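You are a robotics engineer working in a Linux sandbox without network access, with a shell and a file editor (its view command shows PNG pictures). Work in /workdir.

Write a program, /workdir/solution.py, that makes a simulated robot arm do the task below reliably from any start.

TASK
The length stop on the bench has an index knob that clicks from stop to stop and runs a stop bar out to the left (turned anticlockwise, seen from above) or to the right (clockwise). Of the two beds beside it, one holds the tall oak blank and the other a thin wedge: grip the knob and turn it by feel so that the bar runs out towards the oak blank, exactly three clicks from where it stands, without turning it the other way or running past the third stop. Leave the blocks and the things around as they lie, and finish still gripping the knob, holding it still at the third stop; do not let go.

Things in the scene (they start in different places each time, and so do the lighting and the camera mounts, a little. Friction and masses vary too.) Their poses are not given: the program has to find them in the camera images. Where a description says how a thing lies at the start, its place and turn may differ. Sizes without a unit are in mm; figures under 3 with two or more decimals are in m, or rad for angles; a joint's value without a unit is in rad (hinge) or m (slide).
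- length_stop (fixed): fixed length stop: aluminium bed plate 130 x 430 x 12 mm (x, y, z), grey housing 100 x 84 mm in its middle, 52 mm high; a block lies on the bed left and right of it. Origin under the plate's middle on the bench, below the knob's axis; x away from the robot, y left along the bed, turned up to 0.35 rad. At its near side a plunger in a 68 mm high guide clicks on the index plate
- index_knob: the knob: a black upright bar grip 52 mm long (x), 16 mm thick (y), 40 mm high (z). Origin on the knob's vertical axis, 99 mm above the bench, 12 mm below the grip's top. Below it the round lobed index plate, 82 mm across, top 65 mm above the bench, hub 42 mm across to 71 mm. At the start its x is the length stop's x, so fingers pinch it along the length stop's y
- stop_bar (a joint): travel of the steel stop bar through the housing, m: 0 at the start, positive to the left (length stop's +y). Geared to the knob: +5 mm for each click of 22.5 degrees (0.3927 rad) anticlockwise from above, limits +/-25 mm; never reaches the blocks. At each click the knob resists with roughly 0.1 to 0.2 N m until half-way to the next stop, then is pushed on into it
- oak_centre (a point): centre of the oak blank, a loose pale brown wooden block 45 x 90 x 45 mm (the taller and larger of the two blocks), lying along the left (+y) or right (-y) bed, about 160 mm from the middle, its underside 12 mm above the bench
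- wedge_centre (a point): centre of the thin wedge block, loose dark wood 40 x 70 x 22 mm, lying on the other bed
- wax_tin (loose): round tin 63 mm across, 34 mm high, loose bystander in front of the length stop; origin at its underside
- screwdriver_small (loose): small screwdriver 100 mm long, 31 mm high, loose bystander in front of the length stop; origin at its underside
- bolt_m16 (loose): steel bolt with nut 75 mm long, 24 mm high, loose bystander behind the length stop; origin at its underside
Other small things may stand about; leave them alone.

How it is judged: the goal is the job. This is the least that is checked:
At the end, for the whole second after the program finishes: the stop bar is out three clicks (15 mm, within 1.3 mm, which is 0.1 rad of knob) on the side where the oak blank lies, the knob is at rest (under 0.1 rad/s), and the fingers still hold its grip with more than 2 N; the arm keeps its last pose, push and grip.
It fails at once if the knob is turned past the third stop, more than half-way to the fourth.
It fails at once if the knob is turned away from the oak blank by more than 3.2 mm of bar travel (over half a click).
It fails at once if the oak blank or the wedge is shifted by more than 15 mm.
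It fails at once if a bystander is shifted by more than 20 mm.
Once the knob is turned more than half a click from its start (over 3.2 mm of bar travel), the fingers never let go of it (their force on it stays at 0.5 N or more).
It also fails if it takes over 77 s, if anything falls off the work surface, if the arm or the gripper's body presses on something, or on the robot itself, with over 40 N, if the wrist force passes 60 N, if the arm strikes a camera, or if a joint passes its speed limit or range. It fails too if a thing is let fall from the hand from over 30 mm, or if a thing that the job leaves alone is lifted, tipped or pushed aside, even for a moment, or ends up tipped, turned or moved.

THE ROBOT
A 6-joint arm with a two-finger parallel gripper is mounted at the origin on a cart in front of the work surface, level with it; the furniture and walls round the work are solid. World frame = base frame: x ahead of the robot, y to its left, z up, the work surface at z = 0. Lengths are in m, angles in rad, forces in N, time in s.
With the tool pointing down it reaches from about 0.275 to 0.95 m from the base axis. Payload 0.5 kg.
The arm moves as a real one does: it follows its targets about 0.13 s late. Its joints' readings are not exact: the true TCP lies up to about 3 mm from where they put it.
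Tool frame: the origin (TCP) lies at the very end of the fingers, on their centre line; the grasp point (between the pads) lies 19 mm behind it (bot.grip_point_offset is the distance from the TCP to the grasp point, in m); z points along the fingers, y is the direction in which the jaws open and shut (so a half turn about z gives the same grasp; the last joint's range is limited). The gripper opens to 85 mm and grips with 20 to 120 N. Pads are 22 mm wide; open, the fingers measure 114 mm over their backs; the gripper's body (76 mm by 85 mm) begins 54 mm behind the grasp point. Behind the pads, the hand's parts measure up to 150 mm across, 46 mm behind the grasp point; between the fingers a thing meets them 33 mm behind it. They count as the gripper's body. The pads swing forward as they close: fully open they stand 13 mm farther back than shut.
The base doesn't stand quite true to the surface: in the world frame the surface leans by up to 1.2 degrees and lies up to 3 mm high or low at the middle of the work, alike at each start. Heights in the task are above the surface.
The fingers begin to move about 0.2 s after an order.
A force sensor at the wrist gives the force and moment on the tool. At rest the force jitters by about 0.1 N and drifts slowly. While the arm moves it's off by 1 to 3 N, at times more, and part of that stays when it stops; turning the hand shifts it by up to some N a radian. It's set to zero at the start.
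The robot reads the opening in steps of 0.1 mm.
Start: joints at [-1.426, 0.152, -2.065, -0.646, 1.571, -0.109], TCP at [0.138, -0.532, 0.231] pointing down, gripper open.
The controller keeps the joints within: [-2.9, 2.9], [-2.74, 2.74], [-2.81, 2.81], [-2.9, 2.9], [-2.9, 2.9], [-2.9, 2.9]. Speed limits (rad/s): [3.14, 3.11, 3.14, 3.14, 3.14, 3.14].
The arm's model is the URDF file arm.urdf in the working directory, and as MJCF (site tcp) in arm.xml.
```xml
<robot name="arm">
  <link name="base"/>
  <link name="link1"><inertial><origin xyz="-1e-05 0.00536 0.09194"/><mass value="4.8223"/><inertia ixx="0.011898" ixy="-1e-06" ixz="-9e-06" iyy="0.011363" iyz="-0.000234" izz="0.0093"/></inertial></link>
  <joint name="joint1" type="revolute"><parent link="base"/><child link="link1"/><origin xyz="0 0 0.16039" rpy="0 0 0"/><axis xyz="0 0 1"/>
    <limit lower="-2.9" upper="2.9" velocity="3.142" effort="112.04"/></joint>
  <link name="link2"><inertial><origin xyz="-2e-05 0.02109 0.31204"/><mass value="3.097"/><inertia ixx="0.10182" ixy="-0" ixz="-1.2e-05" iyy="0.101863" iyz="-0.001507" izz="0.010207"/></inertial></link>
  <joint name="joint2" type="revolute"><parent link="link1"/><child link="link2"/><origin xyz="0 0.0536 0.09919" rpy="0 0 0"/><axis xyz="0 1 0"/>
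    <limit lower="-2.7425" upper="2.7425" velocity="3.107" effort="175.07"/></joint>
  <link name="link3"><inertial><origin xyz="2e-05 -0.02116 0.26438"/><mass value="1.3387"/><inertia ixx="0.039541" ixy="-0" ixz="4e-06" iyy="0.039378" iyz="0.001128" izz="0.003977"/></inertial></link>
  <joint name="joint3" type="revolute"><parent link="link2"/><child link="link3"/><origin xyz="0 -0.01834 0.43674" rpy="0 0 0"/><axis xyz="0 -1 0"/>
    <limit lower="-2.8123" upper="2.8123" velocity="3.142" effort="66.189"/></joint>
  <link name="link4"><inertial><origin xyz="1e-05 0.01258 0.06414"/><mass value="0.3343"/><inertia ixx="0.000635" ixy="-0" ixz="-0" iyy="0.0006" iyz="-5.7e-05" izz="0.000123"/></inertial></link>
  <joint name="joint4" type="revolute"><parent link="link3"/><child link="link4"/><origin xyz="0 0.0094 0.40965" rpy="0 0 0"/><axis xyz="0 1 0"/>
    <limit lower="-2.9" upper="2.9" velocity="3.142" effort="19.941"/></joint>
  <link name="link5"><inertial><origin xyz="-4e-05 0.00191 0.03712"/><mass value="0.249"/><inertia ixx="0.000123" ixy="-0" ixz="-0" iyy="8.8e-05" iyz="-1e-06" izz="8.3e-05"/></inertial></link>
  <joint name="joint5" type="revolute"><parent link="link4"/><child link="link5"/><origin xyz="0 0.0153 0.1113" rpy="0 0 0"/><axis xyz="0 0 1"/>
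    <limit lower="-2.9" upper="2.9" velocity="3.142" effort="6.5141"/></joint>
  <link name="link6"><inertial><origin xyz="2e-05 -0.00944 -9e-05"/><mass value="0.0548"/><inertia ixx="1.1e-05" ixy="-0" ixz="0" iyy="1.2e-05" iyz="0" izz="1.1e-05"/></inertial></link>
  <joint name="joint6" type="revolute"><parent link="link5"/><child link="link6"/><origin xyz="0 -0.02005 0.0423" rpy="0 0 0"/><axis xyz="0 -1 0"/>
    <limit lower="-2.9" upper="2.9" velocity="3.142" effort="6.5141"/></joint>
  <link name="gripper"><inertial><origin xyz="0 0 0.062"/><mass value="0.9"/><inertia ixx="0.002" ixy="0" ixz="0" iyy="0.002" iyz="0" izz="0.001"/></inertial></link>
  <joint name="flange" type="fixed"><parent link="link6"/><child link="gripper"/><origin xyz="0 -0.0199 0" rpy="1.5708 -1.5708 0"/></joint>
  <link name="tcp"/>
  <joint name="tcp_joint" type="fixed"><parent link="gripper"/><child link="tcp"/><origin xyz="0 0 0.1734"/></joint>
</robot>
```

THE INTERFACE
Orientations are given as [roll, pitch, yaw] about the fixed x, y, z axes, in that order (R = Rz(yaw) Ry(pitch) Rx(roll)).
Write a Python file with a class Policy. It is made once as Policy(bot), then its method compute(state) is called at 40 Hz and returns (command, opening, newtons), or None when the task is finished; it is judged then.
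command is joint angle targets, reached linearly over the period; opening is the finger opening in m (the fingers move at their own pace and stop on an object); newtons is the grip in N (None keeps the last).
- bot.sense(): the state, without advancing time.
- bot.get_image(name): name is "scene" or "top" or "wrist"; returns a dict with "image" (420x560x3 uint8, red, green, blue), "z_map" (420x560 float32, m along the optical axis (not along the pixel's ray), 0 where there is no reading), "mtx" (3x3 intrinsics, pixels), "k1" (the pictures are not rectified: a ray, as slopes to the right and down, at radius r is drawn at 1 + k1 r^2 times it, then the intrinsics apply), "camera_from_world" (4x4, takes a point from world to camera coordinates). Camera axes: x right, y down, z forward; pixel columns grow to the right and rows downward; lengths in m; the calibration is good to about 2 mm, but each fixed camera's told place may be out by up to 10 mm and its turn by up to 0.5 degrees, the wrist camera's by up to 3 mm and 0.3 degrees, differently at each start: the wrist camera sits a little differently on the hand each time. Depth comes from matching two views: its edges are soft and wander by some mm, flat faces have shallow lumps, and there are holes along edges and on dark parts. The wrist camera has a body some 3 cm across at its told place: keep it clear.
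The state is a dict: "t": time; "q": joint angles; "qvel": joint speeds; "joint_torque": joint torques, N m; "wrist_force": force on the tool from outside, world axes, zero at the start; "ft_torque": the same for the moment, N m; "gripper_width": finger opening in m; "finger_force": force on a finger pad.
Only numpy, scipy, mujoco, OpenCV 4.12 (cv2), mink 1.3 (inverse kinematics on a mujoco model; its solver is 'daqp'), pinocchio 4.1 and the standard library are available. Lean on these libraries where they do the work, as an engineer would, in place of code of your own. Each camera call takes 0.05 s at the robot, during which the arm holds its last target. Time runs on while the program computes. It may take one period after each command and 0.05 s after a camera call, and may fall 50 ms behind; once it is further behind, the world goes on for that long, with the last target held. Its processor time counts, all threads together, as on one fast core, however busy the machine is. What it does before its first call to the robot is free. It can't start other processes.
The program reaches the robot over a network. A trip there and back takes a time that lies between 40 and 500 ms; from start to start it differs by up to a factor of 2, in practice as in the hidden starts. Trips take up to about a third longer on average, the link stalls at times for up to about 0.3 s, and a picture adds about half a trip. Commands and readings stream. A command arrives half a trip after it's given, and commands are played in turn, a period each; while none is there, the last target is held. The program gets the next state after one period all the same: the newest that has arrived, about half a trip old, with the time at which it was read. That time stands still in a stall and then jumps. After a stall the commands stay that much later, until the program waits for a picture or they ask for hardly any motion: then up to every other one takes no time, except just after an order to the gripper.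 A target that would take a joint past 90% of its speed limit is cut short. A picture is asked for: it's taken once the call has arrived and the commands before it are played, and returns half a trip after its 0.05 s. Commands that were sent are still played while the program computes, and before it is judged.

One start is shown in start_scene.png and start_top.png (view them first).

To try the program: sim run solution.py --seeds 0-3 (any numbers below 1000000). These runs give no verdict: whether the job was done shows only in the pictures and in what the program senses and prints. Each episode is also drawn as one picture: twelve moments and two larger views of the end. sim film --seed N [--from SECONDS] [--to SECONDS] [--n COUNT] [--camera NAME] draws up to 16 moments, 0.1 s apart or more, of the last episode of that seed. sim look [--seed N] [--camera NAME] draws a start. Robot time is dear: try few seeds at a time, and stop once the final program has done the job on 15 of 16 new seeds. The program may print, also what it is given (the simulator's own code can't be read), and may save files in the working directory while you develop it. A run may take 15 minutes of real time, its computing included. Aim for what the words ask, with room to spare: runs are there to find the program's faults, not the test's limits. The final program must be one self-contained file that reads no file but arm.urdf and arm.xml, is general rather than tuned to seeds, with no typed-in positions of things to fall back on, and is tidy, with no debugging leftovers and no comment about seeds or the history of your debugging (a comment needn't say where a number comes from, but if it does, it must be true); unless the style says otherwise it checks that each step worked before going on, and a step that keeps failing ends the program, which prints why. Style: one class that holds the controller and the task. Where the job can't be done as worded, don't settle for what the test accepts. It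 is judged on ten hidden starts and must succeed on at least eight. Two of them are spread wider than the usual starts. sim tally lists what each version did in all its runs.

View /workdir/start_scene.png

View /workdir/start_top.png

```bash
cd /workdir; ls -la; cat arm.xml; sim --help; sim run --help; nproc
```

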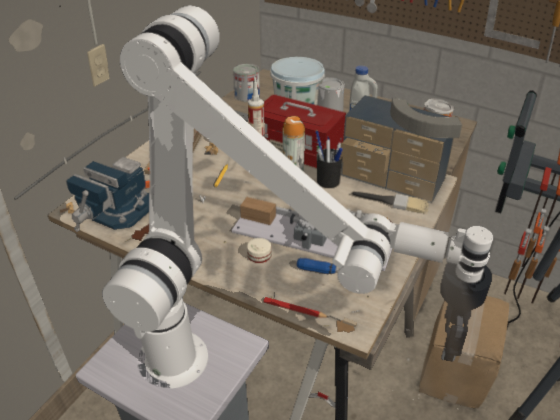

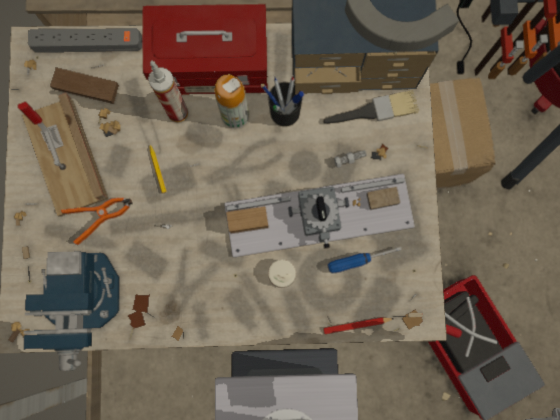

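```text
total 592
drwxr-xr-x  3 agent agent   4096 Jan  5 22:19 .
drwxr-xr-x 23 root  root    4096 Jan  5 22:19 ..
-rw-r--r--  1 agent agent   3036 Jan  1  1970 arm.urdf
-rw-r--r--  1 agent agent   2071 Jan  1  1970 arm.xml
drwxr-xr-x  2 agent agent   4096 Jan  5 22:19 pics
-rw-r--r--  1 agent agent 296536 Jan  1  1970 start_scene.png
-rw-r--r--  1 agent agent 285645 Jan  1  1970 start_top.png
<mujoco model="arm">
  <compiler angle="radian" eulerseq="XYZ"/>
  <worldbody>
    <body name="link1" pos="0 0 0.16039" euler="0 0 0">
      <joint name="joint1" axis="0 0 1" range="-2.9 2.9" armature="2.5"/>
      <inertial pos="-1e-05 0.00536 0.09194" mass="4.8223" fullinertia="0.011898 0.011363 0.0093 -1e-06 -9e-06 -0.000234"/>
      <body name="link2" pos="0 0.0536 0.09919" euler="0 0 0">
        <joint name="joint2" axis="0 1 0" range="-2.7425 2.7425" armature="6.57"/>
        <inertial pos="-2e-05 0.02109 0.31204" mass="3.097" fullinertia="0.10182 0.101863 0.010207 -0 -1.2e-05 -0.001507"/>
        <body name="link3" pos="0 -0.01834 0.43674" euler="0 0 0">
          <joint name="joint3" axis="0 -1 0" range="-2.8123 2.8123" armature="1.48"/>
          <inertial pos="2e-05 -0.02116 0.26438" mass="1.3387" fullinertia="0.039541 0.039378 0.003977 -0 4e-06 0.001128"/>
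          <body name="link4" pos="0 0.0094 0.40965" euler="0 0 0">
            <joint name="joint4" axis="0 1 0" range="-2.9 2.9" armature="0.166"/>
            <inertial pos="1e-05 0.01258 0.06414" mass="0.3343" fullinertia="0.000635 0.0006 0.000123 -0 -0 -5.7e-05"/>
            <body name="link5" pos="0 0.0153 0.1113" euler="0 0 0">
              <joint name="joint5" axis="0 0 1" range="-2.9 2.9" armature="0.0169"/>
              <inertial pos="-4e-05 0.00191 0.03712" mass="0.249" fullinertia="0.000123 8.8e-05 8.3e-05 -0 -0 -1e-06"/>
              <body name="link6" pos="0 -0.02005 0.0423" euler="0 0 0">
                <joint name="joint6" axis="0 -1 0" range="-2.9 2.9" armature="0.0121"/>
                <inertial pos="2e-05 -0.00944 -9e-05" mass="0.0548" fullinertia="1.1e-05 1.2e-05 1.1e-05 -0 0 0"/>
                <body name="gripper" pos="0 -0.0199 0" euler="1.5708 -1.5708 0">
                  <inertial pos="0 0 0.062" mass="0.9" diaginertia="0.002 0.002 0.001"/>
                  <site name="tcp" pos="0 0 0.1734"/>
                </body>
              </body>
            </body>
          </body>
        </body>
      </body>
    </body>
  </worldbody>
</mujoco>usage: sim [-h] {run,look,film,tally} ...

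positional arguments:
  {run,look,film,tally}

options:
  -h, --help            show this help message and exit
usage: sim run [-h] [--seeds SEEDS] [--film] program

positional arguments:
  program

options:
  -h, --help     show this help message and exit
  --seeds SEEDS
  --film
4
```

```bash
cd /workdir; sim look --help; sim film --help; for s in 1 2 3 4 5 6; do sim look --seed $s --camera top; done; ls pics
```

```text
usage: sim look [-h] [--seed SEED] [--camera CAMERA]

options:
  -h, --help       show this help message and exit
  --seed SEED
  --camera CAMERA
usage: sim film [-h] [--seed SEED] [--from START] [--to STOP] [--n N]
                [--camera CAMERA]

options:
  -h, --help       show this help message and exit
  --seed SEED
  --from START
  --to STOP
  --n N
  --camera CAMERA
picture: /workdir/pics/look_1.png
picture: /workdir/pics/look_2.png
picture: /workdir/pics/look_3.png
picture: /workdir/pics/look_4.png
picture: /workdir/pics/look_5.png
picture: /workdir/pics/look_6.png
look_1.png
look_2.png
look_3.png
look_4.png
look_5.png
look_6.png
```

```bash
cd /workdir; python -c "
import cv2,numpy as np
I=[cv2.imread(f'pics/look_{i}.png') for i in range(1,7)]
print(I[0].shape)
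cv2.imwrite('m.png',np.vstack([np.hstack(I[:3]),np.hstack(I[3:])]))
import mujoco
m=mujoco.MjModel.from_xml_path('arm.xml');d=mujoco.MjData(m)
d.qpos[:]=[-1.426, 0.152, -2.065, -0.646, 1.571, -0.109];mujoco.mj_forward(m,d);print(d.site_xpos,d.site_xmat.reshape(3,3))
"
```

View /workdir/m.png

```text
(420, 560, 3)
[[ 0.13826579 -0.53236066  0.23122842]] [[ 2.51076916e-01 -9.67967123e-01  1.75709182e-04]
 [-9.67967122e-01 -2.51076873e-01  2.31852268e-04]
 [-1.80308861e-04 -2.28293464e-04 -9.99999958e-01]]
```

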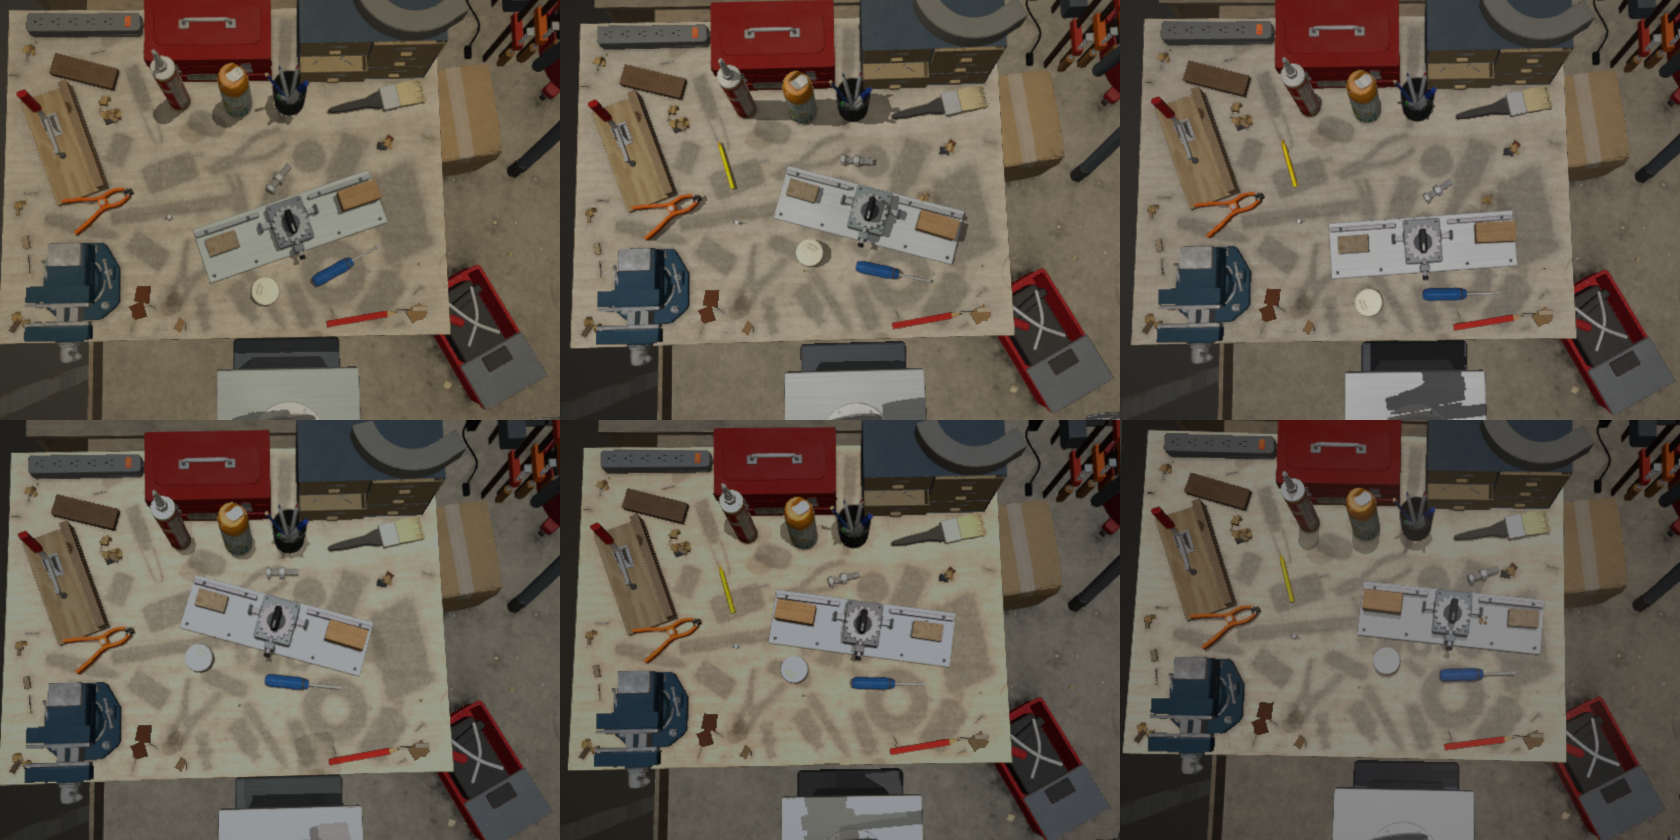

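```bash
cd /workdir; mkdir -p data; cat > cap.py <<'E'
import numpy as np,pickle,time,os
class Policy:
    def __init__(s,bot): s.bot=bot
    def compute(s,st):
        d={n:s.bot.get_image(n) for n in('top','scene','wrist')}
        d['st']=st
        print(st,s.bot.grip_point_offset,s.bot.sense()['t'])
        pickle.dump(d,open('data/cap%d.pkl'%int(time.time()*1000),'wb'))
        return None
E
sim run cap.py --seeds 0-1; ls data
python -c "
import pickle,glob,numpy as np,cv2
np.set_printoptions(precision=4,suppress=True)
for f in sorted(glob.glob('data/cap*')):
  d=pickle.load(open(f,'rb'))
  for n in('top','scene','wrist'):
    print(n,d[n]['mtx'],d[n]['k1'],np.linalg.inv(d[n]['camera_from_world']),sep='\n')
"
```

```text
seed 0: ran (2.26 s)
  peaks (forces smoothed over 0.04 s; joint_speed as a share of its limit): {'wrist_N': 0.02, 'joint_speed': 0.0}
  printed:
    {'t': 0.0, 'q': array([-1.42623523,  0.15213307, -2.06582329, -0.64533785,  1.57079453,
           -0.10927438]), 'qvel': array([ 0.00044076, -0.00034257, -0.00078777, -0.00134958, -0.00076215,
           -0.00013195]), 'joint_torque': array([ 1.35120426e-01, -1.29724260e+01,  9.75430710e+00, -2.04418660e+00,
            7.54853859e-03,  1.70620955e-03]), 'wrist_force': array([0., 0., 0.]), 'ft_torque': array([-7.50616196e-05, -1.05614097e-03,  6.38870655e-04]), 'finger_force': 0.0, 'gripper_width': 0.085377} 0.0187 0.875
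seed 1: ran (2.33 s)
  peaks (forces smoothed over 0.04 s; joint_speed as a share of its limit): {'wrist_N': 0.02, 'joint_speed': 0.0}
  printed:
    {'t': 0.0, 'q': array([-1.42620045,  0.15216494, -2.06587179, -0.64537247,  1.57080436,
           -0.10918239]), 'qvel': array([-0.00029137,  0.00017353, -0.00063161, -0.00095302,  0.00127515,
            0.00079183]), 'joint_torque': array([ 1.36089876e-01, -1.29782883e+01,  9.75651972e+00, -2.04352269e+00,
            1.24886389e-02,  4.08109634e-03]), 'wrist_force': array([0., 0., 0.]), 'ft_torque': array([0.01224127, 0.00816038, 0.00461265]), 'finger_force': 0.0, 'gripper_width': 0.085377} 0.0187 0.9417
2 run
cap1799187804708.pkl
cap1799187805549.pkl
top
[[602.5239   0.     287.8472]
 [  0.     602.5239 223.1477]
 [  0.       0.       1.    ]]
0.04736044460563793
[[-0.019  -0.9944  0.1037  0.3274]
 [-0.9998  0.0186 -0.0048  0.012 ]
 [ 0.0028 -0.1038 -0.9946  1.383 ]
 [ 0.      0.      0.      1.    ]]
scene
[[552.522    0.     281.2932]
 [  0.     552.522  212.9228]
 [  0.       0.       1.    ]]
-0.20444461622555773
[[ 0.4933 -0.5458  0.6773 -0.4815]
 [-0.8698 -0.3011  0.3909 -0.556 ]
 [-0.0094 -0.782  -0.6233  0.9932]
 [ 0.      0.      0.      1.    ]]
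wrist
[[423.0435   0.     278.88  ]
 [  0.     423.0435 210.0901]
 [  0.       0.       1.    ]]
-0.07100027122200148
[[-0.968  -0.2365 -0.0835  0.1762]
 [-0.2508  0.9139  0.3193 -0.6096]
 [ 0.0008  0.33   -0.944   0.3734]
 [ 0.      0.      0.      1.    ]]
top
[[602.5239   0.     287.8472]
 [  0.     602.5239 223.1477]
 [  0.       0.       1.    ]]
0.04736044460563793
[[-0.0002 -0.9918  0.1278  0.3327]
 [-1.     -0.0001 -0.0025  0.0212]
 [ 0.0025 -0.1278 -0.9918  1.3906]
 [ 0.      0.      0.      1.    ]]
scene
[[552.522    0.     281.2932]
 [  0.     552.522  212.9228]
 [  0.       0.       1.    ]]
-0.20444461622555773
[[ 0.4764 -0.5668  0.6721 -0.4994]
 [-0.8786 -0.2776  0.3886 -0.5756]
 [-0.0337 -0.7757 -0.6302  0.9945]
 [ 0.      0.      0.      1.    ]]
wrist
[[423.0435   0.     278.88  ]
 [  0.     423.0435 210.0901]
 [  0.       0.       1.    ]]
-0.07100027122200148
[[-0.968  -0.2365 -0.0835  0.1762]
 [-0.2508  0.9139  0.3193 -0.6096]
 [ 0.0008  0.33   -0.944   0.3734]
 [ 0.      0.      0.      1.    ]]
```

```bash
cd /workdir; cat > util.py <<'E'
import pickle,glob,numpy as np,cv2
np.set_printoptions(precision=4,suppress=True,linewidth=160)
def cloud(s):
    z=s['z_map'];K=s['mtx'];v,u=np.indices(z.shape)
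    d=np.dstack([(u-K[0,2])/K[0,0],(v-K[1,2])/K[1,1]]);r=d.copy()
    for _ in range(6): r=d/(1+s['k1']*(r**2).sum(2,keepdims=True))
    T=np.linalg.inv(s['camera_from_world'])
    return np.dstack([r*z[...,None],z])@T[:3,:3].T+T[:3,3]
def hm(s,lo=-.01,hi=.12):
    P=cloud(s);c=cv2.applyColorMap(np.clip((P[...,2]-lo)/(hi-lo)*255,0,255).astype('u1'),cv2.COLORMAP_TURBO);c[s['z_map']==0]=0
    return c
E
python -c "
from util import *
R=[]
for f in sorted(glob.glob('data/cap*')):
  s=pickle.load(open(f,'rb'))['top']
  R.append(np.hstack([cv2.resize(x[120:320,170:450],None,fx=3,fy=3,interpolation=0) for x in(s['image'][...,::-1],hm(s))]))
cv2.imwrite('m.png',np.vstack(R))
"
```

View /workdir/m.png

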